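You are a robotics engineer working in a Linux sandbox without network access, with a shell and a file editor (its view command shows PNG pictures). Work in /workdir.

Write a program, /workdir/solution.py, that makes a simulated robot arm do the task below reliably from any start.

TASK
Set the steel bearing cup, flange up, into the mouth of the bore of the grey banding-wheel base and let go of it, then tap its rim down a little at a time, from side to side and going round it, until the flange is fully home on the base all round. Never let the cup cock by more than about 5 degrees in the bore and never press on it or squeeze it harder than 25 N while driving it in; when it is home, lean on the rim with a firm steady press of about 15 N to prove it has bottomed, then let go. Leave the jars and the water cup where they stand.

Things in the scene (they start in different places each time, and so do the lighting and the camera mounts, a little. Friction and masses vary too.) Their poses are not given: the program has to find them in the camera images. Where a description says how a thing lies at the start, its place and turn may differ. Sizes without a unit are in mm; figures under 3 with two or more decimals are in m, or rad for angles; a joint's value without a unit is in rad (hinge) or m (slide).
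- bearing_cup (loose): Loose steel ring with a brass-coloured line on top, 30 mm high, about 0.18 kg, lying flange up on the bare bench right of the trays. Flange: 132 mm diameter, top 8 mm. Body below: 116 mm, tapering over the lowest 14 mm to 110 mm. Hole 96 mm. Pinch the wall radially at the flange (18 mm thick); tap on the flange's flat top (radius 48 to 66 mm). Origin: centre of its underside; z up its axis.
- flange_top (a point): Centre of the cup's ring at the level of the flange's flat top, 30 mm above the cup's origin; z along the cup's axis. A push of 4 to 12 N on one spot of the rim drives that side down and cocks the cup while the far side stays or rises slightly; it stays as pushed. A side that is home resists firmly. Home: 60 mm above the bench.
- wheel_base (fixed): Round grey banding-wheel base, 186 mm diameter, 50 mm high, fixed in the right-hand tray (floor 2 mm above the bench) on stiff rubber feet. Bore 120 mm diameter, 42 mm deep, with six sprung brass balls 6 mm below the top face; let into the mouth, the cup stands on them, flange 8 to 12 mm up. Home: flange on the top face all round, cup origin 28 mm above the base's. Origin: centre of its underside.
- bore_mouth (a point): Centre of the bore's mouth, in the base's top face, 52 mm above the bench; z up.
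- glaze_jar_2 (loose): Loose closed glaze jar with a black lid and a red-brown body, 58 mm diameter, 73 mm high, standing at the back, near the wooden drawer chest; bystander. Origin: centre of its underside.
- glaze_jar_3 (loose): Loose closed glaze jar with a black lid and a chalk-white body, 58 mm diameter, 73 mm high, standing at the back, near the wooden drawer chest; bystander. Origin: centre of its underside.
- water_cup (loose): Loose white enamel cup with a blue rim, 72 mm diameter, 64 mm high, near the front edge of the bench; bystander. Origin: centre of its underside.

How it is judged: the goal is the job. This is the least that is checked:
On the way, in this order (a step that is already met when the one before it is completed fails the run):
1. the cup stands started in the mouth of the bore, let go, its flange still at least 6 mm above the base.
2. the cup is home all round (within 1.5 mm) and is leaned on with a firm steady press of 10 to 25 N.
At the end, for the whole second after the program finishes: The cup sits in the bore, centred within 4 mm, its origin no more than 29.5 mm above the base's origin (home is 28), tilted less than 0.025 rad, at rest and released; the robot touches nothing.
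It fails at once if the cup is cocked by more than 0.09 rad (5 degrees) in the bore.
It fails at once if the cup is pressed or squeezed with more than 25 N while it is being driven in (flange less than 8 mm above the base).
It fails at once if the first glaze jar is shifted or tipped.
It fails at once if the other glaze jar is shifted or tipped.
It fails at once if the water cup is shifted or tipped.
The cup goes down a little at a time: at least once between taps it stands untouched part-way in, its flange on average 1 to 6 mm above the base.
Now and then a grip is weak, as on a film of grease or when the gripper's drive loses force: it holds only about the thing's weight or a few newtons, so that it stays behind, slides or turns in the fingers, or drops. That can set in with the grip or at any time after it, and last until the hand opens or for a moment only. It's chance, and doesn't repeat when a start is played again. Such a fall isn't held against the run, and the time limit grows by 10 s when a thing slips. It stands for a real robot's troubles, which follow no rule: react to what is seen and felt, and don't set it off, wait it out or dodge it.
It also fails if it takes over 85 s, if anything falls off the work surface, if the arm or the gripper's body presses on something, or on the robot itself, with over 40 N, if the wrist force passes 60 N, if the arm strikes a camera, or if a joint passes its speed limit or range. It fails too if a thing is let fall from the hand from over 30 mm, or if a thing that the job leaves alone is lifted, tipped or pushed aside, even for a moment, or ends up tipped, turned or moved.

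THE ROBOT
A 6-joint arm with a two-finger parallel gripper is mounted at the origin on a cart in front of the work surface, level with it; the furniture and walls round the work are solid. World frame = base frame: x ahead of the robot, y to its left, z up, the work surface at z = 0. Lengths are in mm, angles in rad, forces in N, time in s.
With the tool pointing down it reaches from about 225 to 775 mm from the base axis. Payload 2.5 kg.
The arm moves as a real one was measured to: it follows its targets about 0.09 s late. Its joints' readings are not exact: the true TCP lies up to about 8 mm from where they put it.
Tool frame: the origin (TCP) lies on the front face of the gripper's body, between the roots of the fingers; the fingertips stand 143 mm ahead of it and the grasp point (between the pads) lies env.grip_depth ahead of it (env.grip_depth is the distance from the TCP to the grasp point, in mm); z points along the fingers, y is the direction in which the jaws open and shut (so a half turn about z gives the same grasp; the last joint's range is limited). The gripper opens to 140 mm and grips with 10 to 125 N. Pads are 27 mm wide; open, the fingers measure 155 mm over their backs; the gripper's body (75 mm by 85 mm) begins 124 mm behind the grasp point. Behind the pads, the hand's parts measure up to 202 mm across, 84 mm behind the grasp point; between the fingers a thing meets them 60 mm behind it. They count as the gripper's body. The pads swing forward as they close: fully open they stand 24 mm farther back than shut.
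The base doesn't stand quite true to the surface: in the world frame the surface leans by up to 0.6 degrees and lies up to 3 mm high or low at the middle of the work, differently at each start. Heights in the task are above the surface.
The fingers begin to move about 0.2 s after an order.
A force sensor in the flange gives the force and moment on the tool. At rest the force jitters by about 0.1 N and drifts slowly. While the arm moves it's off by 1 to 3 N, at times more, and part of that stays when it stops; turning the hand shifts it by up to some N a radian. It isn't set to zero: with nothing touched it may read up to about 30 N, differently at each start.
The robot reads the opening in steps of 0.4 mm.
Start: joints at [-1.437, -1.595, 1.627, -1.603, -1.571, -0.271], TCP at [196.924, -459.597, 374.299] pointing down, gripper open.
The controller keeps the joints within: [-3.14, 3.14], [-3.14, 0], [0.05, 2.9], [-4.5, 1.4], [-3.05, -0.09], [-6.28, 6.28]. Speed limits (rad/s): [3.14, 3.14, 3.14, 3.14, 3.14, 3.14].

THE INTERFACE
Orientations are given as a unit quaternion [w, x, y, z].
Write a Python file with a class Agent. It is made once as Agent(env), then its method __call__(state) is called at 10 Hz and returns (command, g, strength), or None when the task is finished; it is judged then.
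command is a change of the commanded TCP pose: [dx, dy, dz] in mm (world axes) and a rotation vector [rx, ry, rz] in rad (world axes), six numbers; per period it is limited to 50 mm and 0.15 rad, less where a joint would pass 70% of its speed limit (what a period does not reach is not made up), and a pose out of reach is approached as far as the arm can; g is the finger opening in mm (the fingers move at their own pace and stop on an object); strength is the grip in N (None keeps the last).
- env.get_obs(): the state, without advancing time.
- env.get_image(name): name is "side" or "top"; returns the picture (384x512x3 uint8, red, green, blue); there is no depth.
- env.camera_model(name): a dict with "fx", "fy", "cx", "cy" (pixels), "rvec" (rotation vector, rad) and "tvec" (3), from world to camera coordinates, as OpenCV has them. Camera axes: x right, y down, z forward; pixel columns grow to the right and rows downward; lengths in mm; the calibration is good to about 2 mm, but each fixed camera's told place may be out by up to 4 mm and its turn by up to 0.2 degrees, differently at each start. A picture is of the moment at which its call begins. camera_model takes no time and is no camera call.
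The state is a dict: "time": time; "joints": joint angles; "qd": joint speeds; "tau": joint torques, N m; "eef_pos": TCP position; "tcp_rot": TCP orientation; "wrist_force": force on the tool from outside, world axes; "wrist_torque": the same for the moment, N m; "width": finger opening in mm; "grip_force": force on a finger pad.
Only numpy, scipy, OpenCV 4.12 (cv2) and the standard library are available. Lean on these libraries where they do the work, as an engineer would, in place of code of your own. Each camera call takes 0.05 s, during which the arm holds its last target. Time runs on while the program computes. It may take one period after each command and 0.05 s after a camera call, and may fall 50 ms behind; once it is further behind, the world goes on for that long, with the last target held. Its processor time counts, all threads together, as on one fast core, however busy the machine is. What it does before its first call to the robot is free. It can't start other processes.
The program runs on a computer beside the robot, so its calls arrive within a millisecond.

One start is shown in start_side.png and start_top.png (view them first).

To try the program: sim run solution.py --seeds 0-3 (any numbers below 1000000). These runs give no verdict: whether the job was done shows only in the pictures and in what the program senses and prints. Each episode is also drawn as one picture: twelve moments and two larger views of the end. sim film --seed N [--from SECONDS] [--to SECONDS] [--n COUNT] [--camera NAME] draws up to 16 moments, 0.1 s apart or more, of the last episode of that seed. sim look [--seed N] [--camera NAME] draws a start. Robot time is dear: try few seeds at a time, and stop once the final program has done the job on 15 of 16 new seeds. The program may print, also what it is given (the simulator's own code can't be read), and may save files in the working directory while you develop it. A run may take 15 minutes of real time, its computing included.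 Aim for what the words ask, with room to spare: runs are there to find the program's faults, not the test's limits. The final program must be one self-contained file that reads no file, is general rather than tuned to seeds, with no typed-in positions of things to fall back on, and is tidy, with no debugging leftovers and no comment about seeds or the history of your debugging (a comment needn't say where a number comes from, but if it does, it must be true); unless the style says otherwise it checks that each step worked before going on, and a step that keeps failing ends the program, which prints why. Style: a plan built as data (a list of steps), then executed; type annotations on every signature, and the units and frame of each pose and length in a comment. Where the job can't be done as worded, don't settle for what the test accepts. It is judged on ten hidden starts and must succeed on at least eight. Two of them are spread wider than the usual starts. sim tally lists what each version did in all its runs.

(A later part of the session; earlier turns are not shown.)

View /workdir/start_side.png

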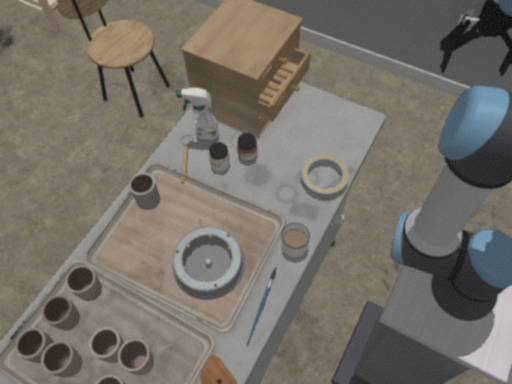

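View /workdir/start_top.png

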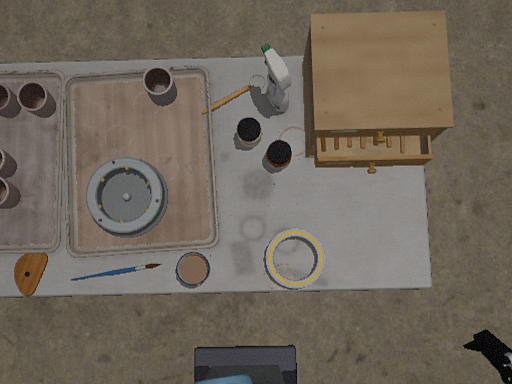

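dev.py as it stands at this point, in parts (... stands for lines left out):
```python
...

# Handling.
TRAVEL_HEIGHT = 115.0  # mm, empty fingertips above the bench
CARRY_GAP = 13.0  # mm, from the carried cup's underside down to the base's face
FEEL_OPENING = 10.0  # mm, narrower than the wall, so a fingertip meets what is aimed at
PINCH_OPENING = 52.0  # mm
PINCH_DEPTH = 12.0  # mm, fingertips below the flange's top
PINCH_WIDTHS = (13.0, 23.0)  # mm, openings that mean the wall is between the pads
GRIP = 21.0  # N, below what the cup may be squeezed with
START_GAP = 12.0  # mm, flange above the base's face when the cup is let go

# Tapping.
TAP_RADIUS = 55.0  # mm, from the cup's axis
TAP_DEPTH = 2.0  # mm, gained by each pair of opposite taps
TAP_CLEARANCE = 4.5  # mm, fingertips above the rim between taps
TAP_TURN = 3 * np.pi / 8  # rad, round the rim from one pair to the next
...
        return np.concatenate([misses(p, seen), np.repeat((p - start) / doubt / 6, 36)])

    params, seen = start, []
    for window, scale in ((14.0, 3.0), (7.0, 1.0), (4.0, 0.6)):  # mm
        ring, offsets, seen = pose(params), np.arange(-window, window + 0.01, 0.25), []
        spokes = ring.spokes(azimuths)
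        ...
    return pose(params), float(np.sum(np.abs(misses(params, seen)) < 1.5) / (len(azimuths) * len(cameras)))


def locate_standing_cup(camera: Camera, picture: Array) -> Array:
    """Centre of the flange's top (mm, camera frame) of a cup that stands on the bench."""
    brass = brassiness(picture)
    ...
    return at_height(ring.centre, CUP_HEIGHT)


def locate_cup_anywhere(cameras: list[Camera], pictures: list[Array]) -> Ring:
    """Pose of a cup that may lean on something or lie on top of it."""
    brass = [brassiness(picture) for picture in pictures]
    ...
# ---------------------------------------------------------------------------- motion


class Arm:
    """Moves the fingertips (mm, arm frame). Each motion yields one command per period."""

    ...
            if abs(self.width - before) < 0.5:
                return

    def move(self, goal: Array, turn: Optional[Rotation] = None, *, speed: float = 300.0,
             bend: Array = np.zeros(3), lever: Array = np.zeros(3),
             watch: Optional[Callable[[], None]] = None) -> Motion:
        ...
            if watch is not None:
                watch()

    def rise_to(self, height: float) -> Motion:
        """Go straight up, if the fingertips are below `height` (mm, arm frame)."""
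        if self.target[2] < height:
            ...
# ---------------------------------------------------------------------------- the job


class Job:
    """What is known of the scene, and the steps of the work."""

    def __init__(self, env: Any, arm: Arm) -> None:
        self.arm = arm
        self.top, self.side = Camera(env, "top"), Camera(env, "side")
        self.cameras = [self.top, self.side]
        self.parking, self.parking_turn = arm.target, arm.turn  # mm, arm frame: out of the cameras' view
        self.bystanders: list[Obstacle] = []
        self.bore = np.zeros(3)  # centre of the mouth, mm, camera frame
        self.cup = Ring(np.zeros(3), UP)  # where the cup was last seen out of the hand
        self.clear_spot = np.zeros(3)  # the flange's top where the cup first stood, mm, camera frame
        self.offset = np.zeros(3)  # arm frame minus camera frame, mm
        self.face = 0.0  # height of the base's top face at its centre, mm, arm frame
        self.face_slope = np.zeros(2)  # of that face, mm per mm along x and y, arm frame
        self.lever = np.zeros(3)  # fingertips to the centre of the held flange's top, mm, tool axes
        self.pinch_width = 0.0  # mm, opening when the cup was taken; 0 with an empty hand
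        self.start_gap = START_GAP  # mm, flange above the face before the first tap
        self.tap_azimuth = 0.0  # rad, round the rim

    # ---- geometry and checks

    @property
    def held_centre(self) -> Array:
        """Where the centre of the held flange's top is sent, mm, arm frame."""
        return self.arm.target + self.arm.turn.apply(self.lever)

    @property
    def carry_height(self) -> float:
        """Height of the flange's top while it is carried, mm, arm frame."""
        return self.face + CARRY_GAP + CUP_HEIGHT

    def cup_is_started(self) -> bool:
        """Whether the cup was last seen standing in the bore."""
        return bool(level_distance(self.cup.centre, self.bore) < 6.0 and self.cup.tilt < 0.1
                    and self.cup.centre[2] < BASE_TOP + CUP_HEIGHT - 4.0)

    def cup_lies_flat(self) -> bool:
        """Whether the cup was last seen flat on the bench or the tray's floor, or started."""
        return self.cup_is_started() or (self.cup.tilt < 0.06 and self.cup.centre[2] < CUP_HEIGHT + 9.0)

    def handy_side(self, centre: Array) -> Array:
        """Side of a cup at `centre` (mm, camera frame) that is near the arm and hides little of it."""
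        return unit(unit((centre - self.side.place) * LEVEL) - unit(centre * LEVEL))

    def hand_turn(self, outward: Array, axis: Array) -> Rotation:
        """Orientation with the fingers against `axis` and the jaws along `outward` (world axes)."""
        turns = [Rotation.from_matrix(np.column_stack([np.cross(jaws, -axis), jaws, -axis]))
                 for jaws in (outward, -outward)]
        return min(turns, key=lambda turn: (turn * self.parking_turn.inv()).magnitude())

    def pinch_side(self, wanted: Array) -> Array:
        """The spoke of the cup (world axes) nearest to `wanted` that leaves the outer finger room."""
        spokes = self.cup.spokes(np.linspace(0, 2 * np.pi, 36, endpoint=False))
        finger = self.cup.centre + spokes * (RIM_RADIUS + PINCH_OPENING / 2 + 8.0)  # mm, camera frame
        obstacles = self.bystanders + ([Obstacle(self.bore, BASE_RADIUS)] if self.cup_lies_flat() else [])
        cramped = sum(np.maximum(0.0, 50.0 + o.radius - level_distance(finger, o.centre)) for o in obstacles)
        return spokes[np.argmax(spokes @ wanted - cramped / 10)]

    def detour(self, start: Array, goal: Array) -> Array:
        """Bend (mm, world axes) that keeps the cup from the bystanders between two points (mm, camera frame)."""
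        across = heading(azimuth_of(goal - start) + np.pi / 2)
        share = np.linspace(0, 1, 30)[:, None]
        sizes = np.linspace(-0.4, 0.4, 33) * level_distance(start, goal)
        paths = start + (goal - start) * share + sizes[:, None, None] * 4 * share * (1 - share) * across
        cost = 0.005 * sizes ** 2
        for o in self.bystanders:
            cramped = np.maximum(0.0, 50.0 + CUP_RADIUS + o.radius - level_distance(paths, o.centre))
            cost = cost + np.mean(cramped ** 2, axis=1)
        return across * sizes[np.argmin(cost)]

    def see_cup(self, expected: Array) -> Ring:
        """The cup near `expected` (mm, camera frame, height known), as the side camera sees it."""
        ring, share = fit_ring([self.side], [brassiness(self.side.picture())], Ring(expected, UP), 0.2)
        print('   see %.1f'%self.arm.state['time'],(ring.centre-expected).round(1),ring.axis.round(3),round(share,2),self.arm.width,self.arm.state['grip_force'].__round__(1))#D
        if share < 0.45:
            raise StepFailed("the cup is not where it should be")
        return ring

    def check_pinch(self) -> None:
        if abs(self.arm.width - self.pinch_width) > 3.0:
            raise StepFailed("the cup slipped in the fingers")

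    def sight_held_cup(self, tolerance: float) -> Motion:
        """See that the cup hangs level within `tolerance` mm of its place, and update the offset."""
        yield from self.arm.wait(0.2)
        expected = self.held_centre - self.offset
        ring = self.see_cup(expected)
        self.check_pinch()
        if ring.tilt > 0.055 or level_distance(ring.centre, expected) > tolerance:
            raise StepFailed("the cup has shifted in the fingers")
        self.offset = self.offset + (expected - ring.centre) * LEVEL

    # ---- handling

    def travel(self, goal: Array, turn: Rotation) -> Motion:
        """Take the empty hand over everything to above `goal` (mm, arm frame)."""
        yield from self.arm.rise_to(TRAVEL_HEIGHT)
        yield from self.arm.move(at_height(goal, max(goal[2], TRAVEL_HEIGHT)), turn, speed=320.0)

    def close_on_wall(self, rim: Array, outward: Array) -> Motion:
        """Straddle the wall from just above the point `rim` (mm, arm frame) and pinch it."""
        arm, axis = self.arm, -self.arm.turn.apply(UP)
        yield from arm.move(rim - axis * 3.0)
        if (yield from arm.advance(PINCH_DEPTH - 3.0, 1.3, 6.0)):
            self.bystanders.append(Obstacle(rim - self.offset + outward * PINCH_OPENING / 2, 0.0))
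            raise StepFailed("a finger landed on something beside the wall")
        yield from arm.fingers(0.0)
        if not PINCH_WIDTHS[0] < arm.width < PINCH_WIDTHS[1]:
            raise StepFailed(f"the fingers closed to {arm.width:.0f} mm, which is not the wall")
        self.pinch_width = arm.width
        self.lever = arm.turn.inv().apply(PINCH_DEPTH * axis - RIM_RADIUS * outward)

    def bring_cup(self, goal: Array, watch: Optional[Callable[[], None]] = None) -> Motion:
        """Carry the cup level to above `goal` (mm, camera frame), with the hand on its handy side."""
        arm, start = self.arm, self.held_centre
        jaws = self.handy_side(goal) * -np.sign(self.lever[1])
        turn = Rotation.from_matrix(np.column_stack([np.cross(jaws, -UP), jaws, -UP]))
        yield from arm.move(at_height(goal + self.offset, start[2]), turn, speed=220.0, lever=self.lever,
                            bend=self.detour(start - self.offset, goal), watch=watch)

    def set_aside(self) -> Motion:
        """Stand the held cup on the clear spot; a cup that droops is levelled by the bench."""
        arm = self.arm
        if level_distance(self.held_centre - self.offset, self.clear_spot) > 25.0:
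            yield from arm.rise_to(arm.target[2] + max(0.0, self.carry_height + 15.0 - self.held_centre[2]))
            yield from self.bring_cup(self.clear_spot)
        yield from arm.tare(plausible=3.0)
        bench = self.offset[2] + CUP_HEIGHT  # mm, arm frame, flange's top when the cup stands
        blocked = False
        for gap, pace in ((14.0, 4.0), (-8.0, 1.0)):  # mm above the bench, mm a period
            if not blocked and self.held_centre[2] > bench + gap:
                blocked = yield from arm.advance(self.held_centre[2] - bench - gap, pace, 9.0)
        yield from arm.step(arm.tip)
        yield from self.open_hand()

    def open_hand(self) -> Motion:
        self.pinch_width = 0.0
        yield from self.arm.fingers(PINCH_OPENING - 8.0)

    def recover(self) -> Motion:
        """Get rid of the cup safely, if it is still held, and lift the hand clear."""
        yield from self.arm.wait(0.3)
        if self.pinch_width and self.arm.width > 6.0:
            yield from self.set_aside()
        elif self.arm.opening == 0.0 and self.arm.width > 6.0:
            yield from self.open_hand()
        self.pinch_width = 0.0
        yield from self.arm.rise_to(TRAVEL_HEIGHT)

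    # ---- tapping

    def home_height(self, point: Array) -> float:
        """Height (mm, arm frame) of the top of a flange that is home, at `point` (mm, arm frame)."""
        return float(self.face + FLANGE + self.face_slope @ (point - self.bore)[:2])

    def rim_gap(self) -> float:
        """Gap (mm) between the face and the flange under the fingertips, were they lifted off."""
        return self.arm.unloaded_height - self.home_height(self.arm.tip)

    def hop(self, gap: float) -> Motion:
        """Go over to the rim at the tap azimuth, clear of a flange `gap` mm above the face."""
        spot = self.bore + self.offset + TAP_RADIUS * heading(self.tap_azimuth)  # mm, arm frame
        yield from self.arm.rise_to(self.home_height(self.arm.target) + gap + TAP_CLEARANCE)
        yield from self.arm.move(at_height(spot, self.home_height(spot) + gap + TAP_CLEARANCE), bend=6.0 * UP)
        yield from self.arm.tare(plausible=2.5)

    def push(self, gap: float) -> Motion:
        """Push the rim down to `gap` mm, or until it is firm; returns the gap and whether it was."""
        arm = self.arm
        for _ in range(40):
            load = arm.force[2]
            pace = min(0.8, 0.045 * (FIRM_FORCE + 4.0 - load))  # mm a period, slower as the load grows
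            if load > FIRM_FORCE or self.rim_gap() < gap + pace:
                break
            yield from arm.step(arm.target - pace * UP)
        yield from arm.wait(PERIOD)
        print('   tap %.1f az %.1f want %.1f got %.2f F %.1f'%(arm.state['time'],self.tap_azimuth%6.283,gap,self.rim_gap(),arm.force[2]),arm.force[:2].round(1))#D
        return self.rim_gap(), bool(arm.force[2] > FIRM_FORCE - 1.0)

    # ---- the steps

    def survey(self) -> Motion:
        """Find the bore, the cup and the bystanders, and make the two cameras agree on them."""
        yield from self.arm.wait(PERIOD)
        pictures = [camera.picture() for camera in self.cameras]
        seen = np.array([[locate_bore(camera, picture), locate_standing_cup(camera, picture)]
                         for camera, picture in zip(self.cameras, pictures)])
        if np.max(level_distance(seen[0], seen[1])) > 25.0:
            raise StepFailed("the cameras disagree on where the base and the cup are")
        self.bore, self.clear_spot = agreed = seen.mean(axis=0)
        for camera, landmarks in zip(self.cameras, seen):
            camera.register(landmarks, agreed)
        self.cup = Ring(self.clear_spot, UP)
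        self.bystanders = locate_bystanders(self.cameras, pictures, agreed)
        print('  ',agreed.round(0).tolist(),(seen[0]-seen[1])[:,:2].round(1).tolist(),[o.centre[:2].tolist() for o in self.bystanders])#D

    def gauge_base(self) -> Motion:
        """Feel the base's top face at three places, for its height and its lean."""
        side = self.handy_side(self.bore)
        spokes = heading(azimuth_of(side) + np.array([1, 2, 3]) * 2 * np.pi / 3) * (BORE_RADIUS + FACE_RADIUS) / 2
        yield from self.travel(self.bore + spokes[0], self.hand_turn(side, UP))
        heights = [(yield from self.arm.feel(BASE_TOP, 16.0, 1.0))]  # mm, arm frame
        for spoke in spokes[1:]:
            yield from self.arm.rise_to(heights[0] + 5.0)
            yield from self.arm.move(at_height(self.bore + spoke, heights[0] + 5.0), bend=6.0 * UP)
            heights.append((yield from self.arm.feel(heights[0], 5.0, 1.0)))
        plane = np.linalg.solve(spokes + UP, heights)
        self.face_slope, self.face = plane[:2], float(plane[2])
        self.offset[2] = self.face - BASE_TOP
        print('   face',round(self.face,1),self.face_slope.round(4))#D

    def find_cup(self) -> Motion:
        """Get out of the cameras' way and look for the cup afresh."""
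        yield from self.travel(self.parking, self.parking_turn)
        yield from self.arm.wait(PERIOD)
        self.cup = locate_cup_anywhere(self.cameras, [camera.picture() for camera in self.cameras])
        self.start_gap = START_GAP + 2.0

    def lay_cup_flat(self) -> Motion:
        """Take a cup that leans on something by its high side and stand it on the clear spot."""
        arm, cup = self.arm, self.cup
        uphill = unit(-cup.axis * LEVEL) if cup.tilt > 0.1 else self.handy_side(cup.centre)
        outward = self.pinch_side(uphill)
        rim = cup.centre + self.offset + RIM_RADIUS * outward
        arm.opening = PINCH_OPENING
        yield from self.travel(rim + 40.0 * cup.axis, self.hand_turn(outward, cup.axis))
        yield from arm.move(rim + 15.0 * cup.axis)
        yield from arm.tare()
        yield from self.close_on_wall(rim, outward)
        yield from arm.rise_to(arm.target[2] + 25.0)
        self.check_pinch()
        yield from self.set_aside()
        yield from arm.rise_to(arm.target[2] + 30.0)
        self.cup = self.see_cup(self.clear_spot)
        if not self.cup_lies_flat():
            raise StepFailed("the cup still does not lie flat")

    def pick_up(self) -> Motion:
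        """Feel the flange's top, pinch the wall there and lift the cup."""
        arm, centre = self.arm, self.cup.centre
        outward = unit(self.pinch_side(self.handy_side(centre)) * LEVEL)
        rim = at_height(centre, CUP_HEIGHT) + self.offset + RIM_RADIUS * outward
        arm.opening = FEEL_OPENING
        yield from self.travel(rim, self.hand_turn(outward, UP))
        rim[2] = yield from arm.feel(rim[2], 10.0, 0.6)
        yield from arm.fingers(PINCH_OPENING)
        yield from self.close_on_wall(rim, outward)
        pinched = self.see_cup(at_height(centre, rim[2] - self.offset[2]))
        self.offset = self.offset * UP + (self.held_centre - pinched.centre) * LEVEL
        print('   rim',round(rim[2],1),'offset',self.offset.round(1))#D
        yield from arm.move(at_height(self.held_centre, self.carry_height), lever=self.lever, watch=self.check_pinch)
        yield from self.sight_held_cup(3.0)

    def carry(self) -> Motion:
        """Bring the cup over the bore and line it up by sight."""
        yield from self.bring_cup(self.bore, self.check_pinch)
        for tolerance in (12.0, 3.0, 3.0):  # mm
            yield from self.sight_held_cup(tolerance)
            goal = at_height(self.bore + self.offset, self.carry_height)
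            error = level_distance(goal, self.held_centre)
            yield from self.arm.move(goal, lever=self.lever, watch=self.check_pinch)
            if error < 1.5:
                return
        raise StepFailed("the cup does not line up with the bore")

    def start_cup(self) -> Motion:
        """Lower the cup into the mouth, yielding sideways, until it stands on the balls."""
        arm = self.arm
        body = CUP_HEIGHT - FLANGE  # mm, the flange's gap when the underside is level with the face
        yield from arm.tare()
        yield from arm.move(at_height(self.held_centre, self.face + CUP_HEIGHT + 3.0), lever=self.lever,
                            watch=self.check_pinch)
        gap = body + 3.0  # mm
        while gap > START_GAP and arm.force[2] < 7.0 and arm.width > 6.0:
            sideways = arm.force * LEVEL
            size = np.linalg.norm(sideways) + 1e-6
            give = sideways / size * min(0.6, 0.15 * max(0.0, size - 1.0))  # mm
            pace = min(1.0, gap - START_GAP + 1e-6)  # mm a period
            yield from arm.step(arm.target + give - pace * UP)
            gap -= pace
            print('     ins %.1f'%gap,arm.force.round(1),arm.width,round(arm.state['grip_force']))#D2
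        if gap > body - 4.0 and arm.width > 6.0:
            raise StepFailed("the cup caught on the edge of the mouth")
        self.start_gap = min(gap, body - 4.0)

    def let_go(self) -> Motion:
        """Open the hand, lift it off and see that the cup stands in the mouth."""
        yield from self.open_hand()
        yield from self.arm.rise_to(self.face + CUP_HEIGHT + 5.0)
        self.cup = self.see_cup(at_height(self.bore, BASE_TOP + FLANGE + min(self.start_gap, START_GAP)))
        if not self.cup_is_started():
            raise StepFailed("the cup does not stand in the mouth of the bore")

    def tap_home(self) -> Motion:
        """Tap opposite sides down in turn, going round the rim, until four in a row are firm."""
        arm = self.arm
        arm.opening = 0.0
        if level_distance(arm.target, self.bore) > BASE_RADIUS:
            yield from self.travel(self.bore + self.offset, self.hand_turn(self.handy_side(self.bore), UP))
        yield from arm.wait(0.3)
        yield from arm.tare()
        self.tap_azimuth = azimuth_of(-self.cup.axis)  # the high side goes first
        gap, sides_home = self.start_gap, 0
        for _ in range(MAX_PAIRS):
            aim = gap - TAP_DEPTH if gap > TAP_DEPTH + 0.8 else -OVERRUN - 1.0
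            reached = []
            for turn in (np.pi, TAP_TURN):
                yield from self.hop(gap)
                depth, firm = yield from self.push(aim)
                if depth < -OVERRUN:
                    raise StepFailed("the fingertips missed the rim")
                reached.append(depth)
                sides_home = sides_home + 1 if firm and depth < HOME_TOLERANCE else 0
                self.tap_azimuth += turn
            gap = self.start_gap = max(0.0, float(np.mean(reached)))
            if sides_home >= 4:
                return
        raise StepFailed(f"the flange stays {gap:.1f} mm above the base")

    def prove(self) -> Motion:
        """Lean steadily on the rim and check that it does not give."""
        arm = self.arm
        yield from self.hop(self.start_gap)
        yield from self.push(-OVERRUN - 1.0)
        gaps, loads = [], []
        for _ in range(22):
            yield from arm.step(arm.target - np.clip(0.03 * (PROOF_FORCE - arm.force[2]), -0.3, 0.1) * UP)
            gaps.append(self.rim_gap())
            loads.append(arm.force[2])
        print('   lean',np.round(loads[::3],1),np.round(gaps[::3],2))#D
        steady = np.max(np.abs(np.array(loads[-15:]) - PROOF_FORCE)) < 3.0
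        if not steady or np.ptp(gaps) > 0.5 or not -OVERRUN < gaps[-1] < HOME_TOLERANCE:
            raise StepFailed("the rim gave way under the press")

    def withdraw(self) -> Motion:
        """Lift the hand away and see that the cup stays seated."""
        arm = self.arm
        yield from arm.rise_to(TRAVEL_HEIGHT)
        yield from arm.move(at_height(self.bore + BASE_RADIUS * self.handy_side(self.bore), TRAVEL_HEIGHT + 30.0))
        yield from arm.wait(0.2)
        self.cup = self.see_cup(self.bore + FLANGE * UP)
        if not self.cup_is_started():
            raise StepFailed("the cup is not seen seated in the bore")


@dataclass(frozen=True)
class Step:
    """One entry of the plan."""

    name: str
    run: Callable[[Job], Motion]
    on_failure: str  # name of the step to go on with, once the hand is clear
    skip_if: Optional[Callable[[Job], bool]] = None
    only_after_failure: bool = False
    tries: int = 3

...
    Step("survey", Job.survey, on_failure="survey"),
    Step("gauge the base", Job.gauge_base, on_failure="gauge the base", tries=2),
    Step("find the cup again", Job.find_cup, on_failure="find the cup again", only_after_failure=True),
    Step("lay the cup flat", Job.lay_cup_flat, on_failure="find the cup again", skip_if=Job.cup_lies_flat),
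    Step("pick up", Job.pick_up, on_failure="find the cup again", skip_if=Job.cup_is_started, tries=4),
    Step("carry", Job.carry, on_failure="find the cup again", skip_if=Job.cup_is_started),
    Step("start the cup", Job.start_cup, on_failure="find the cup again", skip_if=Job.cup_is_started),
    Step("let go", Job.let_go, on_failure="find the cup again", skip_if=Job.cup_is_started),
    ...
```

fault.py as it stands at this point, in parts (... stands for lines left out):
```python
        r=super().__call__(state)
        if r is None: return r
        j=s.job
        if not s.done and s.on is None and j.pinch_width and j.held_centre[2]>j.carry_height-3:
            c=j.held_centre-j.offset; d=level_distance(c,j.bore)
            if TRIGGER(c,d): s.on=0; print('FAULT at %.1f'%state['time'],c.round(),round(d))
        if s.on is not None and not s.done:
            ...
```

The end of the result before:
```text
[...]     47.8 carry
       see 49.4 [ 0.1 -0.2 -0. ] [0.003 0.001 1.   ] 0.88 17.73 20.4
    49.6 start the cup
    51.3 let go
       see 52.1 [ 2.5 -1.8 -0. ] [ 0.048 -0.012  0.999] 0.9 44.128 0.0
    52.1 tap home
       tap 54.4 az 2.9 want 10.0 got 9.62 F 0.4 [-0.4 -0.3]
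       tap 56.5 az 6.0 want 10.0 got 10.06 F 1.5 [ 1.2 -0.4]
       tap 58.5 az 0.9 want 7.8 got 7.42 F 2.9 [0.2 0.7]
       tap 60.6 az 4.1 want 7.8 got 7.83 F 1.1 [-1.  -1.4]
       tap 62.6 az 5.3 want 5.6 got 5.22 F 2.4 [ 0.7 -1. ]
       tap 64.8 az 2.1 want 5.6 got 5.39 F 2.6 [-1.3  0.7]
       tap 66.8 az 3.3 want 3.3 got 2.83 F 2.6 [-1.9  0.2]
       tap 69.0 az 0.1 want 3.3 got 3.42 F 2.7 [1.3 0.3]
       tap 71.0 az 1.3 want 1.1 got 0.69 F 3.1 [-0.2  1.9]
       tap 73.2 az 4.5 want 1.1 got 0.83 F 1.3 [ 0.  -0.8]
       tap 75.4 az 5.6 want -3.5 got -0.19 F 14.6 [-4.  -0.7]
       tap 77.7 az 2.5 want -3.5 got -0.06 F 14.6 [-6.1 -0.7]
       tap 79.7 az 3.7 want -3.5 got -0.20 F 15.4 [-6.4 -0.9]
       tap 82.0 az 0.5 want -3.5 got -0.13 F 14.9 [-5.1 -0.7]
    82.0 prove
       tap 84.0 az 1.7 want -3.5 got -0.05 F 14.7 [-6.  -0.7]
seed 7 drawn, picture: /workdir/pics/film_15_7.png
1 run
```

```bash
cd /workdir; sim film --seed 6 --from 28.2 --to 31.2 --n 12 --camera side;  sim film --seed 7 --from 15.8 --to 20.3 --n 12 --camera side
```

```text
picture: /workdir/pics/part_0_6.png
picture: /workdir/pics/part_1_7.png
```

View /workdir/pics/part_0_6.png

View /workdir/pics/part_1_7.png

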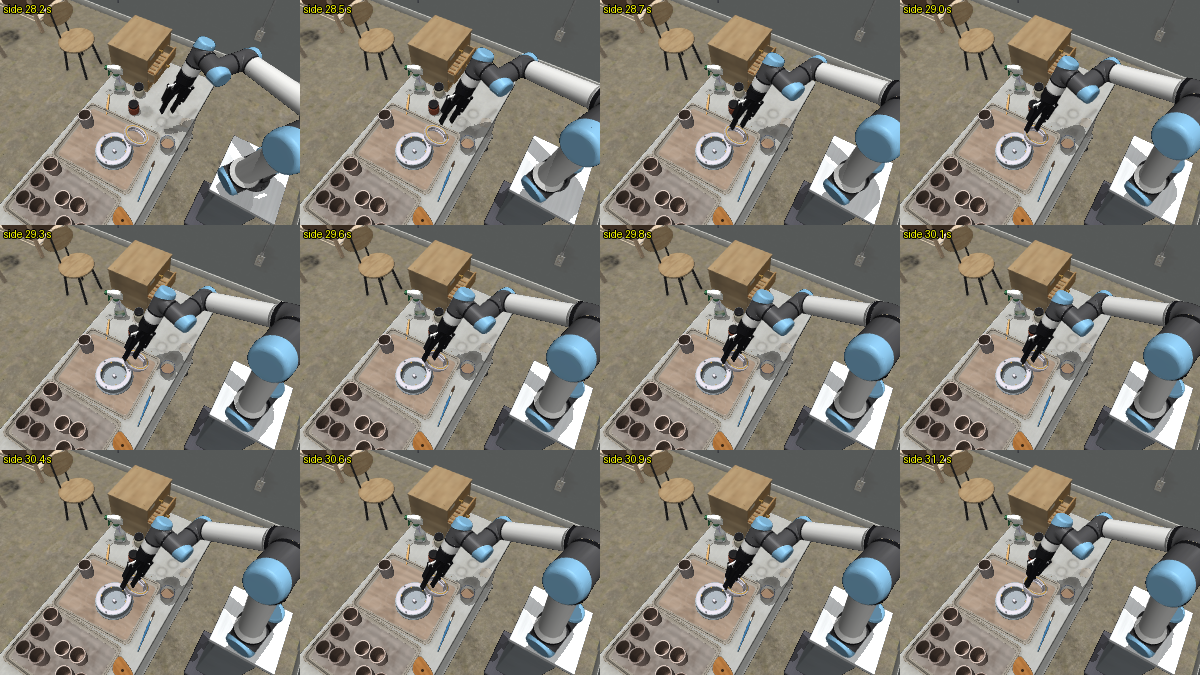

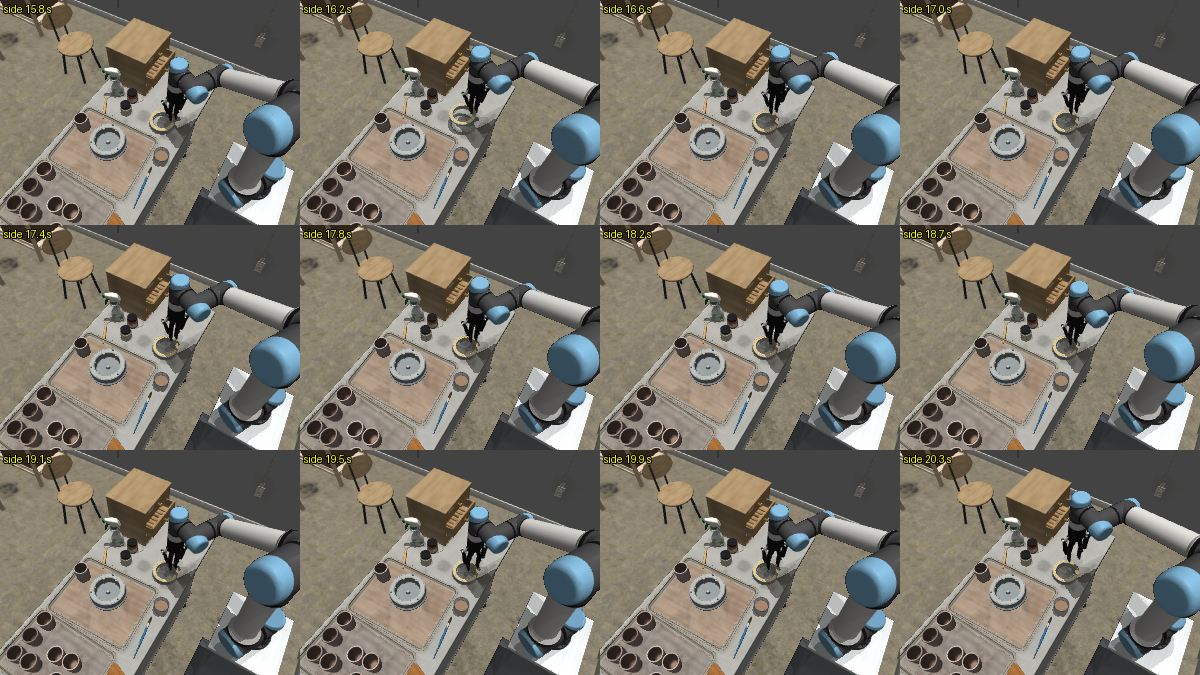

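```bash
cd /workdir; python3 - <<'E'
s=open('dev.py').read()
def R(a,b,n=1):
    global s
    assert s.count(a)>=1,a
    assert n==0 or s.count(a)==n,(a,s.count(a))
    s=s.replace(a,b)
def between(a,b,new):
    global s
    i=s.index(a);j=s.index(b,i);s=s[:i]+new+s[j:]
R("GRIP = 21.0  # N, below what the cup may be squeezed with\n","GRIP = 40.0  # N; the cup is let go before it is driven in, so it is never squeezed then\n")
R("START_GAP = 12.0  # mm, flange above the base's face when the cup is let go\n","START_GAP = 12.5  # mm, least gap between the flange and the base's face while the cup is held\nSTART_FORCE = 4.5  # N, support that shows the cup to stand on the balls\n")
R("TAP_DEPTH = 2.0","TAP_DEPTH = 2.4")
R("((14.0, 3.0), (7.0, 1.0)","((17.0, 3.0), (7.0, 1.0)")
between("def locate_standing_cup","def locate_cup_anywhere",'''def locate_standing_cup(camera: Camera, picture: Array) -> Optional[Ring]:
    """Pose of the cup if `picture` shows it standing flat at about the bench's level."""
    brass = brassiness(picture)
    score = line_score(camera.plan_view(np.minimum(brass, 1.0), CUP_HEIGHT), RIM_RADIUS)
    ring, share = fit_ring([camera], [brass], Ring(best_cells(score, CUP_HEIGHT)[0][0], UP), 0.1)
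    return ring if share > 0.7 else None


''')
R('"""Pose of the cup if `picture` shows it standing flat at about the bench\'s level."""','"""Pose of the cup, supposing that it stands on the bench; None if no such cup shows."""')
between("    def move(self, goal","    def rise_to",'''    def move(self, goal: Array, turn: Optional[Rotation] = None, *, speed: float = 420.0,
             bend: Array = np.zeros(3), lever: Array = np.zeros(3),
             watch: Optional[Callable[[], None]] = None) -> Motion:
        """Bring the point `lever` (mm from the fingertips, tool axes) to `goal` (mm, arm frame).

        The path bows out by `bend` (mm, world axes) at its middle, `speed` (mm/s) is its
        top speed, and `watch` is called every period.
        """
        turn = self.turn if turn is None else turn
        start = self.target + self.turn.apply(lever)
        turns = Slerp([0, 1], Rotation.concatenate([self.turn, turn]))
        length = np.linalg.norm(goal - start) + np.linalg.norm(bend)  # mm
        angle = (turn * self.turn.inv()).magnitude()  # rad
        swing = np.linalg.norm(turn.apply(lever + FINGERTIP) - self.turn.apply(lever + FINGERTIP))  # mm, of the TCP
        ramp = int(np.clip(np.ceil(np.sqrt(length + 100 * angle) / 4), 1, 4))  # periods to reach top speed
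        cruise = max(ramp, int(np.ceil(max((length + swing) / speed, angle / 1.3) / PERIOD)))
        pace = np.convolve(np.ones(cruise), np.ones(ramp))
        for share in np.cumsum(pace) / pace.sum():
            point = start + (goal - start) * share + 4 * share * (1 - share) * bend
            yield from self.step(point - turns(share).apply(lever), turns(share))
            if np.linalg.norm(self.force) > BUMP_FORCE and goal[2] < start[2] + 1.0:
                yield from self.step(self.tip)
                raise StepFailed("the hand bumped into something")
            if watch is not None:
                watch()

''')
between("class Job:","@dataclass(frozen=True)\nclass Step",'''class Job:
    """What is known of the scene, and the steps of the work."""

    def __init__(self, env: Any, arm: Arm) -> None:
        self.arm = arm
        self.top, self.side = Camera(env, "top"), Camera(env, "side")
        self.cameras = [self.top, self.side]
        self.parking = arm.target  # mm, arm frame: the start, where the arm hides nothing
        self.bystanders: list[Obstacle] = []
        self.bore = np.zeros(3)  # centre of the mouth, mm, camera frame
        self.cup = Ring(np.zeros(3), UP)  # where the cup was last seen out of the hand
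        self.clear_spot = np.zeros(3)  # the flange's top where the cup first stood, mm, camera frame
        self.offset = np.zeros(3)  # arm frame minus camera frame, mm; its height holds at the bore
        self.lean = np.zeros(3)  # rise of the bench per mm along x and y (z unused), arm frame
        self.lever = np.zeros(3)  # fingertips to the centre of the held flange's top, mm, tool axes
        self.pinch_width = 0.0  # mm, opening when the cup was taken; 0 with an empty hand
        self.gap = START_GAP  # mm, from the flange down to the base's face, as last known
        self.tap_azimuth = 0.0  # rad, round the rim

    # ---- geometry and checks

    def to_arm(self, point: Array) -> Array:
        """`point` (mm) from the camera frame into the arm frame."""
        return point + self.offset + self.lean @ (point - self.bore) * UP

    def to_camera(self, point: Array) -> Array:
        """`point` (mm) from the arm frame into the camera frame."""
        return point - self.offset - self.lean @ (point - self.offset - self.bore) * UP

    @property
    def held_centre(self) -> Array:
        """Where the centre of the held flange's top is sent, mm, camera frame."""
        return self.to_camera(self.arm.target + self.arm.turn.apply(self.lever))

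    def cup_is_started(self) -> bool:
        """Whether the cup was last seen standing in the bore."""
        return bool(level_distance(self.cup.centre, self.bore) < 6.0 and self.cup.tilt < 0.1
                    and self.cup.centre[2] < BASE_TOP + CUP_HEIGHT - 4.0)

    def cup_lies_flat(self) -> bool:
        """Whether the cup was last seen flat on the bench or on the tray's floor."""
        return bool(self.cup.tilt < 0.05 and self.cup.centre[2] < CUP_HEIGHT + 7.0
                    and level_distance(self.cup.centre, self.bore) > BASE_RADIUS + RIM_RADIUS - 10.0)

    def handy_side(self, centre: Array) -> Array:
        """Side of a cup at `centre` (mm, camera frame) that is near the arm and hides little of it."""
        return unit(unit((centre - self.side.place) * LEVEL) - unit(centre * LEVEL))

    def hand_turn(self, outward: Array, axis: Array) -> Rotation:
        """The easier orientation with the fingers against `axis` and the jaws along +-`outward`."""
        joints = self.arm.state["joints"]

        def effort(turn: Rotation) -> float:
            change = (turn * self.arm.turn.inv()).as_rotvec()
            wound_up = abs(joints[5] - joints[0] - change[2])  # rad, last joint with the arm straight ahead
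            return float(np.linalg.norm(change) + 3.0 * max(0.0, wound_up - 2.4))

        return min(orientation(outward, axis), orientation(-outward, axis), key=effort)

    def pinch_side(self) -> Array:
        """The spoke of the cup (world axes) to pinch: the handy or high one, with room for a finger."""
        cup, obstacles = self.cup, list(self.bystanders)
        if self.cup_lies_flat():
            obstacles.append(Obstacle(self.bore, BASE_RADIUS))
        wanted = unit(-cup.axis * LEVEL) if cup.tilt > 0.1 else self.handy_side(cup.centre)
        spokes = cup.spokes(np.linspace(0, 2 * np.pi, 36, endpoint=False))
        finger = cup.centre + spokes * (RIM_RADIUS + PINCH_OPENING / 2 + 8.0)  # mm, camera frame
        cramped = sum(np.maximum(0.0, 50.0 + o.radius - level_distance(finger, o.centre)) for o in obstacles)
        return spokes[np.argmax(spokes @ wanted - cramped / 10)]

    def detour(self, start: Array, goal: Array) -> Array:
        """Bend (mm, world axes) that keeps the cup from the bystanders between two points (mm, camera frame)."""
        across = heading(azimuth_of(goal - start) + np.pi / 2)
        share = np.linspace(0, 1, 30)[:, None]
        sizes = np.linspace(-0.4, 0.4, 33) * level_distance(start, goal)
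        paths = start + (goal - start) * share + sizes[:, None, None] * 4 * share * (1 - share) * across
        cost = 0.005 * sizes ** 2
        for o in self.bystanders:
            cramped = np.maximum(0.0, 50.0 + CUP_RADIUS + o.radius - level_distance(paths, o.centre))
            cost = cost + np.mean(cramped ** 2, axis=1)
        return across * sizes[np.argmin(cost)]

    def see_cup(self, expected: Array) -> Ring:
        """The cup near `expected` (mm, camera frame, height known), as the side camera sees it."""
        ring, share = fit_ring([self.side], [brassiness(self.side.picture())], Ring(expected, UP), 0.2)
        print('   see %.1f'%self.arm.state['time'],(ring.centre-expected).round(1)[:2],ring.axis.round(3)[:2],round(share,2),round(self.arm.width,1),self.arm.state['grip_force'].__round__(1),self.arm.state['joints'][[0,5]].round(2))#D
        if share < 0.45:
            raise StepFailed("the cup is not where it should be")
        return ring

    def check_pinch(self) -> None:
        if abs(self.arm.width - self.pinch_width) > 3.0:
            raise StepFailed("the cup slipped in the fingers")

    def sight_held_cup(self, tolerance: float) -> Motion:
        """See that the cup hangs level within `tolerance` mm of its place, and update the offset."""
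        yield from self.arm.wait(0.2)
        expected = self.held_centre
        ring = self.see_cup(expected)
        self.check_pinch()
        if ring.tilt > 0.055 or level_distance(ring.centre, expected) > tolerance:
            raise StepFailed("the cup has shifted in the fingers")
        self.offset = self.offset + (expected - ring.centre) * LEVEL

    # ---- handling

    def travel(self, goal: Array, turn: Rotation) -> Motion:
        """Take the empty hand over everything to above `goal` (mm, arm frame)."""
        yield from self.arm.rise_to(TRAVEL_HEIGHT)
        yield from self.arm.move(at_height(goal, max(goal[2], TRAVEL_HEIGHT)), turn)

    def shift_cup(self, goal: Array) -> Motion:
        """Move the held flange's centre straight to `goal` (mm, camera frame) without turning it."""
        yield from self.arm.move(self.to_arm(goal), speed=250.0, lever=self.lever, watch=self.check_pinch)

    def bring_cup(self, goal: Array, watch: Optional[Callable[[], None]]) -> Motion:
        """Carry the cup to `goal` (mm, camera frame), ending level with the hand on its handy side."""
        turn = orientation(self.handy_side(goal) * -np.sign(self.lever[1]), UP)
        yield from self.arm.move(self.to_arm(goal), turn, speed=320.0, lever=self.lever,
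                                 bend=self.detour(self.held_centre, goal), watch=watch)

    def set_aside(self) -> Motion:
        """Stand the held cup on the clear spot; a cup that droops is levelled by the bench."""
        arm = self.arm
        if level_distance(self.held_centre, self.clear_spot) > 25.0:
            height = max(self.held_centre[2], CARRY_HEIGHT + 15.0)  # mm, camera frame
            yield from arm.rise_to(arm.target[2] + height - self.held_centre[2])
            yield from self.bring_cup(at_height(self.clear_spot, height), None)
        yield from arm.tare(plausible=3.0)
        for gap, pace in ((17.0, 5.0), (-3.0, 1.2)):  # mm above the bench, mm a period
            distance = self.held_centre[2] - CUP_HEIGHT - gap
            if distance > 0.0 and (yield from arm.advance(distance, pace, 9.0)):
                break
        yield from arm.step(arm.tip)

    def open_hand(self) -> Motion:
        self.pinch_width = 0.0
        yield from self.arm.fingers(PINCH_OPENING - 8.0)

    def recover(self) -> Motion:
        """Put the cup down safely, if it is still held, and lift the hand clear."""
        arm = self.arm
        yield from arm.wait(0.4)
        if self.pinch_width and arm.width > EMPTY_WIDTH:
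            yield from self.set_aside()
        if arm.opening == 0.0 and arm.width > EMPTY_WIDTH:
            yield from self.open_hand()
        self.pinch_width = 0.0
        yield from arm.rise_to(TRAVEL_HEIGHT)

    # ---- tapping

    def rim_gap(self) -> float:
        """Gap (mm) between the base's face and the flange under the fingertips."""
        return float(self.to_camera(at_height(self.arm.tip, self.arm.unloaded_height))[2] - BASE_TOP - FLANGE)

    def hop(self) -> Motion:
        """Go over to just above the rim at the tap azimuth."""
        height = BASE_TOP + FLANGE + self.gap + TAP_CLEARANCE  # mm, camera frame
        spot = at_height(self.bore + TAP_RADIUS * heading(self.tap_azimuth), height)
        yield from self.arm.rise_to(self.to_arm(at_height(self.to_camera(self.arm.target), height))[2])
        yield from self.arm.move(self.to_arm(spot), bend=6.0 * UP)
        yield from self.arm.tare(plausible=2.5)

    def push(self, aim: float) -> Motion:
        """Push the rim down to a gap of `aim` mm, or until it is firm; returns whether it was."""
        arm = self.arm
        for _ in range(40):
            load, gap = arm.force[2], self.rim_gap()
            # Slower as the load grows, and slower again where the flange may bottom.
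            pace = (0.07 if gap > 3.0 else 0.045) * (FIRM_FORCE + 4.0 - load)  # mm a period
            if load > FIRM_FORCE or gap < aim + pace:
                break
            yield from arm.step(arm.target - min(pace, 1.3) * UP)
        yield from arm.wait(PERIOD)
        print('   tap %.1f az %.1f want %.1f got %.2f F %.1f'%(arm.state['time'],self.tap_azimuth%6.283,aim,self.rim_gap(),arm.force[2]))#D
        return bool(arm.force[2] > FIRM_FORCE - 1.0)

    # ---- the steps

    def survey(self) -> Motion:
        """Find the bore, the cup and the bystanders, and make the two cameras agree on them."""
        yield from self.arm.wait(PERIOD)
        pictures = [camera.picture() for camera in self.cameras]
        landmarks = []
        for camera, picture in zip(self.cameras, pictures):
            cup = locate_standing_cup(camera, picture)
            if cup is None:
                raise StepFailed(f"the {camera.name} camera does not show the cup")
            landmarks.append([locate_bore(camera, picture), at_height(cup.centre, CUP_HEIGHT)])
        seen = np.array(landmarks)  # mm, camera frame
        if np.max(level_distance(seen[0], seen[1])) > 25.0:
            raise StepFailed("the cameras disagree on where the base and the cup are")
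        self.bore, self.clear_spot = agreed = seen.mean(axis=0)
        for camera, own in zip(self.cameras, seen):
            camera.register(own, agreed)
        self.cup = Ring(self.clear_spot, UP)
        self.bystanders = locate_bystanders(self.cameras, pictures, agreed)
        print('  ',agreed.round(0).tolist(),[o.centre[:2].tolist() for o in self.bystanders])#D

    def gauge_base(self) -> Motion:
        """Feel the base's top face at three places, for its height and its lean."""
        arm, side = self.arm, self.handy_side(self.bore)
        spokes = heading(azimuth_of(side) + np.array([1, 2, 3]) * 2 * np.pi / 3) * (BORE_RADIUS + FACE_RADIUS) / 2
        yield from self.travel(self.bore + spokes[0], self.hand_turn(side, UP))
        heights = [(yield from arm.feel(BASE_TOP, 17.0, 1.0))]  # mm, arm frame
        for spoke in spokes[1:]:
            yield from arm.rise_to(heights[0] + 5.0)
            yield from arm.move(at_height(self.bore + spoke, heights[0] + 5.0), bend=6.0 * UP)
            heights.append((yield from arm.feel(heights[0], 5.0, 1.0)))
        plane = np.linalg.solve(spokes + UP, heights)  # slopes along x and y, and height at the centre
        self.lean, self.offset = plane * LEVEL, (plane[2] - BASE_TOP) * UP
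        print('   face',plane.round(4))#D
        if np.linalg.norm(self.lean) > 0.03:
            raise StepFailed("the three touches do not lie on a level face")

    def find_cup(self) -> Motion:
        """Look for the cup afresh; unless it plainly lies flat, clear the view for both cameras."""
        yield from self.arm.wait(PERIOD)
        ring = locate_standing_cup(self.side, self.side.picture())
        print('   quick',ring)#D
        if ring is not None:
            self.cup = ring
            if self.cup_lies_flat():
                return
        yield from self.travel(self.parking, self.hand_turn(self.handy_side(self.bore), UP))
        yield from self.arm.wait(PERIOD)
        self.cup = locate_cup_anywhere(self.cameras, [camera.picture() for camera in self.cameras])
        self.gap = START_GAP + 2.0

    def pinch(self) -> Motion:
        """Straddle the cup's wall, square to its flange, and close on it."""
        arm, flat = self.arm, self.cup_lies_flat()
        if flat:
            self.cup = Ring(at_height(self.cup.centre, CUP_HEIGHT), UP)
        axis, outward = self.cup.axis, self.pinch_side()
        rim = self.to_arm(self.cup.centre + RIM_RADIUS * outward)  # mm, arm frame
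        arm.opening = FEEL_OPENING if flat else PINCH_OPENING
        yield from self.travel(rim + 40.0 * axis, self.hand_turn(outward, axis))
        if flat:
            z=rim[2]#D
            rim[2] = yield from arm.feel(rim[2], 7.0, 0.7)
            print('   rim err',round(rim[2]-z,1))#D
            yield from arm.fingers(PINCH_OPENING)
        else:
            yield from arm.move(rim + 15.0 * axis)
            yield from arm.tare()
        yield from arm.move(rim - 3.0 * axis)
        if (yield from arm.advance(PINCH_DEPTH - 3.0, 1.3, 6.0)):
            self.bystanders.append(Obstacle(self.to_camera(rim + outward * PINCH_OPENING / 2), 0.0))
            raise StepFailed("a finger landed on something beside the wall")
        yield from arm.fingers(0.0)
        if not PINCH_WIDTHS[0] < arm.width < PINCH_WIDTHS[1]:
            raise StepFailed(f"the fingers closed to {arm.width:.0f} mm, which is not the wall")
        self.pinch_width = arm.width
        self.lever = arm.turn.inv().apply(PINCH_DEPTH * axis - RIM_RADIUS * outward)

    def lift(self) -> Motion:
        """Lift the cup, level it and see that it has come along."""
        centre = self.held_centre
        yield from self.shift_cup(at_height(centre, max(CARRY_HEIGHT, centre[2] + 30.0)))
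        yield from self.bring_cup(at_height(centre, CARRY_HEIGHT), self.check_pinch)
        yield from self.sight_held_cup(18.0)

    def carry(self) -> Motion:
        """Bring the cup over the bore and line it up by sight."""
        goal = at_height(self.bore, CARRY_HEIGHT)
        yield from self.bring_cup(goal, self.check_pinch)
        for tolerance in (12.0, 3.0, 3.0):  # mm
            yield from self.sight_held_cup(tolerance)
            error = level_distance(goal, self.held_centre)
            yield from self.shift_cup(goal)
            if error < 1.5:
                return
        raise StepFailed("the cup does not line up with the bore")

    def start_cup(self) -> Motion:
        """Lower the cup into the mouth, yielding sideways, until it stands on the balls."""
        arm = self.arm
        body = CUP_HEIGHT - FLANGE  # mm, the flange's gap when the underside is level with the face
        gap = body + 3.5  # mm
        yield from arm.tare()
        yield from self.shift_cup(at_height(self.bore, BASE_TOP + FLANGE + gap))
        while gap > START_GAP and arm.force[2] < START_FORCE and arm.width > EMPTY_WIDTH:
            sideways = arm.force * LEVEL
            size = np.linalg.norm(sideways) + 1e-6
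            give = sideways / size * min(0.6, 0.15 * max(0.0, size - 1.0))  # mm
            yield from arm.step(arm.target + give - UP)
            gap -= 1.0
            print('     ins %.1f'%gap,arm.force.round(1),arm.width,round(arm.state['grip_force']))#D2
        print('   ins %.1f'%gap,arm.force.round(1))#D
        if gap > body - 4.0 and arm.width > EMPTY_WIDTH:
            raise StepFailed("the cup caught on the edge of the mouth")
        self.gap = min(gap, body - 6.0)

    def let_go(self) -> Motion:
        """Open the hand, lift it off and see that the cup stands in the mouth."""
        yield from self.open_hand()
        yield from self.arm.rise_to(self.to_arm(self.bore)[2] + CUP_HEIGHT + 5.0)
        self.cup = self.see_cup(self.bore + (FLANGE + START_GAP) * UP)
        if not self.cup_is_started():
            raise StepFailed("the cup does not stand in the mouth of the bore")

    def tap_home(self) -> Motion:
        """Tap opposite sides down in turn, going round the rim, until four in a row are home."""
        arm = self.arm
        arm.opening = 0.0
        if level_distance(arm.target, self.bore) > BASE_RADIUS:
            yield from self.travel(self.to_arm(self.bore), self.hand_turn(self.handy_side(self.bore), UP))
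        yield from arm.wait(0.3)
        yield from arm.tare()
        self.tap_azimuth = azimuth_of(-self.cup.axis)  # the high side goes first
        sides_home = 0
        for _ in range(MAX_PAIRS):
            aim = self.gap - TAP_DEPTH if self.gap > TAP_DEPTH + 0.8 else -OVERRUN - 1.0
            reached = []
            for turn in (np.pi, TAP_TURN):
                yield from self.hop()
                firm = yield from self.push(aim)
                reached.append(self.rim_gap())
                if reached[-1] < -OVERRUN:
                    raise StepFailed("the fingertips missed the rim")
                sides_home = sides_home + 1 if firm and reached[-1] < HOME_TOLERANCE else 0
                self.tap_azimuth += turn
            self.gap = max(0.0, float(np.mean(reached)))
            if sides_home >= 4:
                return
        raise StepFailed(f"the flange stays {self.gap:.1f} mm above the base")

    def prove(self) -> Motion:
        """Lean steadily on the rim at a fresh place and check that it does not give."""
        arm = self.arm
        yield from self.hop()
        yield from self.push(-OVERRUN - 1.0)
        gaps, loads = [], []
        for _ in range(22):
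            yield from arm.step(arm.target - np.clip(0.03 * (PROOF_FORCE - arm.force[2]), -0.3, 0.1) * UP)
            gaps.append(self.rim_gap())
            loads.append(arm.force[2])
        print('   lean',np.round([min(loads),max(loads)],1),np.round([min(gaps),max(gaps)],2))#D
        steady = np.max(np.abs(np.array(loads[-15:]) - PROOF_FORCE)) < 3.0
        if not steady or np.ptp(gaps) > 0.5 or not -OVERRUN < gaps[-1] < HOME_TOLERANCE:
            raise StepFailed("the rim gave way under the press")

    def withdraw(self) -> Motion:
        """Lift the hand away and see that the cup stays seated."""
        aside = self.bore + BASE_RADIUS * self.handy_side(self.bore)  # mm, camera frame
        yield from self.travel(self.to_arm(aside), self.arm.turn)
        yield from self.arm.wait(0.2)
        self.cup = self.see_cup(self.bore + FLANGE * UP)
        if not self.cup_is_started():
            raise StepFailed("the cup is not seen seated in the bore")


''')
between('    Step("lay the cup flat"','    Step("carry"','''    Step("pinch", Job.pinch, on_failure="find the cup again", skip_if=Job.cup_is_started),
    Step("lift", Job.lift, on_failure="find the cup again", skip_if=Job.cup_is_started, tries=4),
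''')
R("CARRY_GAP = 13.0  # mm, from the carried cup's underside down to the base's face","CARRY_HEIGHT = BASE_TOP + CUP_HEIGHT + 13.0  # mm, the carried flange's top above the bench")
R("PINCH_DEPTH = 12.0","EMPTY_WIDTH = 6.0  # mm, fingers that close below this hold nothing\nPINCH_DEPTH = 12.0")
R('''class Arm:''','''def orientation(jaws: Array, axis: Array) -> Rotation:
    """Tool to world axes for jaws that open along `jaws` and fingers that point against `axis`."""
    return Rotation.from_matrix(np.column_stack([np.cross(jaws, -axis), jaws, -axis]))


class Arm:''')
open('dev.py','w').write(s)
f=open('fault.py').read()
f=f.replace("j.held_centre[2]>j.carry_height-3","j.held_centre[2]>CARRY_HEIGHT-3").replace("j.held_centre-j.offset","j.held_centre")
open('fault.py','w').write(f)
E
cat > mk.sh <<'E'
mk(){ (grep -v '#D2' dev.py; cat fault.py; echo "TRIGGER=lambda c,d:$2"; echo "OPEN=$3; DUR=$4") > $1; }
E
. ./mk.sh; mk f1.py "c[1]>-40" 26 1; mk f2.py "d<170" 26 1; mk f3.py "d<1" 26 1
sim run f1.py --seeds 8 & sim run f2.py --seeds 9 >o2; sim run f3.py --seeds 10 >o3; wait; cat o2 o3
```

```text
seed 8: ran (55.72 s, 0.37 s of it while the program computed)
  peaks (forces smoothed over 0.04 s; joint_speed as a share of its limit): {'wrist_N': 17.35, 'joint_speed': 0.42}
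  printed:
    0.0 survey
       [[607.0, 253.0, 52.0], [477.0, -141.0, 30.0]] [[410.0, 115.0], [702.5, -30.0], [692.5, -117.5], [810.0, 442.5], [840.0, 160.0]]
    0.1 gauge the base
       face [1.80000e-03 1.20000e-03 5.63758e+01]
    8.6 pinch
       rim err 0.9
    13.8 lift
       see 14.6 [-5.9 -1.2] [0.015 0.012] 0.89 16.5 39.3 [-0.68  0.1 ]
    14.6 carry
    FAULT at 15.1 [520. -26.  95.] 293
    15.4 s: 'carry' failed: the cup slipped in the fingers
    16.1 find the cup again
       quick Ring(centre=array([537.22889887, -12.60189195,  30.00018459]), axis=array([ 0.01319715, -0.25130026,  0.96781921]))
       anywhere [533.8  -5.   44. ] [ 0.015 -0.259  0.966] 1.0
    18.1 pinch
    22.2 lift
       see 25.1 [-0.9 -0.9] [0.036 0.001] 0.89 16.2 39.1 [-0.37 -2.94]
    25.1 carry
       see 26.6 [ 0.4 -3.1] [0.031 0.013] 0.86 16.2 39.1 [ 0.11 -2.84]
       see 27.0 [-0.  -0.1] [0.032 0.018] 0.86 16.2 39.1 [ 0.11 -2.84]
    27.1 start the cup
       ins 12.5 [0.7 1.3 2.8]
    28.7 let go
       see 29.5 [ 0.7 -0.3] [0.029 0.003] 0.89 44.1 0.0 [ 0.11 -2.84]
    29.5 tap home
       tap 31.5 az 3.2 want 10.1 got 10.19 F 2.3
       tap 33.0 az 0.1 want 10.1 got 9.97 F 1.4
       tap 34.5 az 1.3 want 7.7 got 7.91 F 2.4
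       tap 36.1 az 4.4 want 7.7 got 6.95 F 2.7
       tap 37.6 az 5.6 want 5.0 got 5.22 F 2.2
       tap 39.2 az 2.5 want 5.0 got 4.53 F 2.5
       tap 40.8 az 3.6 want 2.5 got 1.72 F 1.7
       tap 42.4 az 0.5 want 2.5 got 2.17 F 1.9
       tap 44.3 az 1.7 want -3.5 got 0.20 F 14.5
       tap 46.2 az 4.8 want -3.5 got 0.05 F 14.8
       tap 48.0 az 6.0 want -3.5 got 0.02 F 15.2
       tap 49.7 az 2.8 want -3.5 got 0.08 F 15.4
    49.7 prove
       tap 51.4 az 4.0 want -3.5 got 0.09 F 16.0
       lean [14.8 15.9] [0.07 0.1 ]
    53.6 withdraw
       see 54.4 [ 1.9 -0.8] [ 0.006 -0.002] 1.0 0.0 0.0 [ 0.06 -2.9 ]
    54.4 s: the cup is home and has stood the press
seed 8 drawn, picture: /workdir/pics/film_16_8.png
1 run
seed 9: ran (56.14 s, 0.39 s of it while the program computed)
  peaks (forces smoothed over 0.04 s; joint_speed as a share of its limit): {'wrist_N': 17.52, 'joint_speed': 0.42}
  printed:
    0.0 survey
       [[628.0, 212.0, 52.0], [478.0, -83.0, 30.0]] [[415.0, 127.5], [710.0, -42.5], [810.0, 450.0], [687.5, -125.0], [840.0, 167.5]]
    0.1 gauge the base
       face [-1.40000e-03 -2.70000e-03  5.50194e+01]
    8.5 pinch
       rim err 0.2
    13.6 lift
       see 14.4 [-2.2  7.1] [ 0.035 -0.003] 0.89 16.9 36.3 [-0.58  0.12]
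    14.4 carry
    FAULT at 15.2 [565.  76.  95.] 149
    15.5 s: 'carry' failed: the cup slipped in the fingers
    16.2 find the cup again
       quick Ring(centre=array([588.10039165,  78.83627105,  30.00157979]), axis=array([-0.11126259, -0.24951209,  0.9619586 ]))
       anywhere [576.1  96.3  69.5] [-0.106 -0.268  0.958] 1.0
    18.3 pinch
    22.7 lift
       see 25.9 [-2.4 -1.7] [ 0.044 -0.001] 0.88 16.5 39.0 [-0.18 -2.92]
    25.9 carry
       see 26.9 [-0.4 -1.9] [0.043 0.004] 0.89 16.5 39.0 [ 0.03 -2.9 ]
       see 27.3 [-0. -0.] [0.043 0.002] 0.89 16.5 39.0 [ 0.03 -2.89]
    27.4 start the cup
       ins 12.5 [ 0.  -0.1  3.3]
    29.0 let go
       see 29.8 [ 1.2 -0.3] [ 0.032 -0.008] 0.89 44.1 0.0 [ 0.03 -2.89]
    29.8 tap home
       tap 31.8 az 2.9 want 10.1 got 10.10 F 1.9
       tap 33.3 az 6.0 want 10.1 got 9.94 F 1.1
       tap 34.9 az 0.9 want 7.6 got 6.83 F 2.1
       tap 36.4 az 4.1 want 7.6 got 7.85 F 3.0
       tap 37.9 az 5.3 want 4.9 got 5.14 F 2.5
       tap 39.5 az 2.1 want 4.9 got 4.38 F 2.7
       tap 41.1 az 3.3 want 2.4 got 1.59 F 2.4
       tap 42.7 az 0.2 want 2.4 got 1.81 F 1.6
       tap 44.6 az 1.3 want -3.5 got 0.09 F 14.9
       tap 46.5 az 4.5 want -3.5 got 0.03 F 15.5
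       tap 48.2 az 5.6 want -3.5 got -0.04 F 14.4
       tap 49.9 az 2.5 want -3.5 got 0.08 F 15.8
    49.9 prove
       tap 51.6 az 3.7 want -3.5 got 0.04 F 16.2
       lean [14.7 15.9] [0.03 0.07]
    53.8 withdraw
       see 54.8 [ 2.1 -0.8] [ 0.013 -0.004] 1.0 0.0 0.0 [-0.03 -2.95]
    54.8 s: the cup is home and has stood the press
seed 9 drawn, picture: /workdir/pics/film_17_9.png
1 run
seed 10: ran (54.82 s, 0.57 s of it while the program computed)
  peaks (forces smoothed over 0.04 s; joint_speed as a share of its limit): {'wrist_N': 16.56, 'joint_speed': 0.41}
  printed:
    0.0 survey
       [[662.0, 236.0, 52.0], [481.0, -185.0, 30.0]] [[405.0, 102.5], [722.5, -77.5], [647.5, -20.0]]
    0.1 gauge the base
       face [-1.10000e-03  5.40000e-03  5.93245e+01]
    8.4 pinch
       rim err 1.0
    13.8 lift
       see 14.6 [-4.9  7.3] [ 0.02  -0.007] 0.92 16.5 37.6 [-0.75  0.07]
    14.6 carry
    FAULT at 16.6 [662. 236.  95.] 0
       see 16.9 [-9.   8.2] [0.021 0.17 ] 0.9 26.0 0.0 [0.06 0.25]
    16.9 s: 'carry' failed: the cup slipped in the fingers
    17.6 find the cup again
       quick Ring(centre=array([679.02524241, 222.78039391,  30.00189761]), axis=array([0.02557589, 0.16145585, 0.98654847]))
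       anywhere [662.3 237.9  73.9] [0.033 0.159 0.987] 1.0
    20.1 pinch
    24.5 lift
       see 25.3 [-0.9 -5.5] [ 0.013 -0.008] 0.88 16.2 38.7 [0.06 0.25]
    25.3 carry
       see 25.7 [-0.1  0.1] [ 0.012 -0.002] 0.88 16.2 38.7 [0.07 0.25]
    25.8 start the cup
       ins 12.5 [-0.6 -1.4  2.4]
    27.4 let go
       see 28.2 [ 0.5 -0.8] [ 0.008 -0.011] 0.9 44.1 0.0 [0.07 0.25]
    28.2 tap home
       tap 30.2 az 2.2 want 10.1 got 9.90 F 0.8
       tap 31.7 az 5.4 want 10.1 got 9.91 F 1.4
       tap 33.3 az 0.3 want 7.5 got 6.81 F 2.4
       tap 34.8 az 3.4 want 7.5 got 7.73 F 2.3
       tap 36.4 az 4.6 want 4.9 got 4.05 F 2.3
       tap 38.0 az 1.4 want 4.9 got 4.16 F 1.6
       tap 39.6 az 2.6 want 1.7 got 1.30 F 1.9
       tap 41.2 az 5.8 want 1.7 got 1.26 F 2.2
       tap 43.2 az 0.7 want -3.5 got -0.07 F 15.2
       tap 45.0 az 3.8 want -3.5 got -0.05 F 14.5
       tap 46.8 az 5.0 want -3.5 got -0.08 F 15.2
       tap 48.6 az 1.8 want -3.5 got -0.08 F 14.9
    48.6 prove
       tap 50.3 az 3.0 want -3.5 got -0.06 F 14.4
       lean [14.5 15.2] [-0.08 -0.05]
    52.5 withdraw
       see 53.5 [ 1.7 -0.8] [ 0.009 -0.004] 1.0 -0.0 0.0 [0.01 0.2 ]
    53.5 s: the cup is home and has stood the press
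seed 10 drawn, picture: /workdir/pics/film_18_10.png
1 run
```

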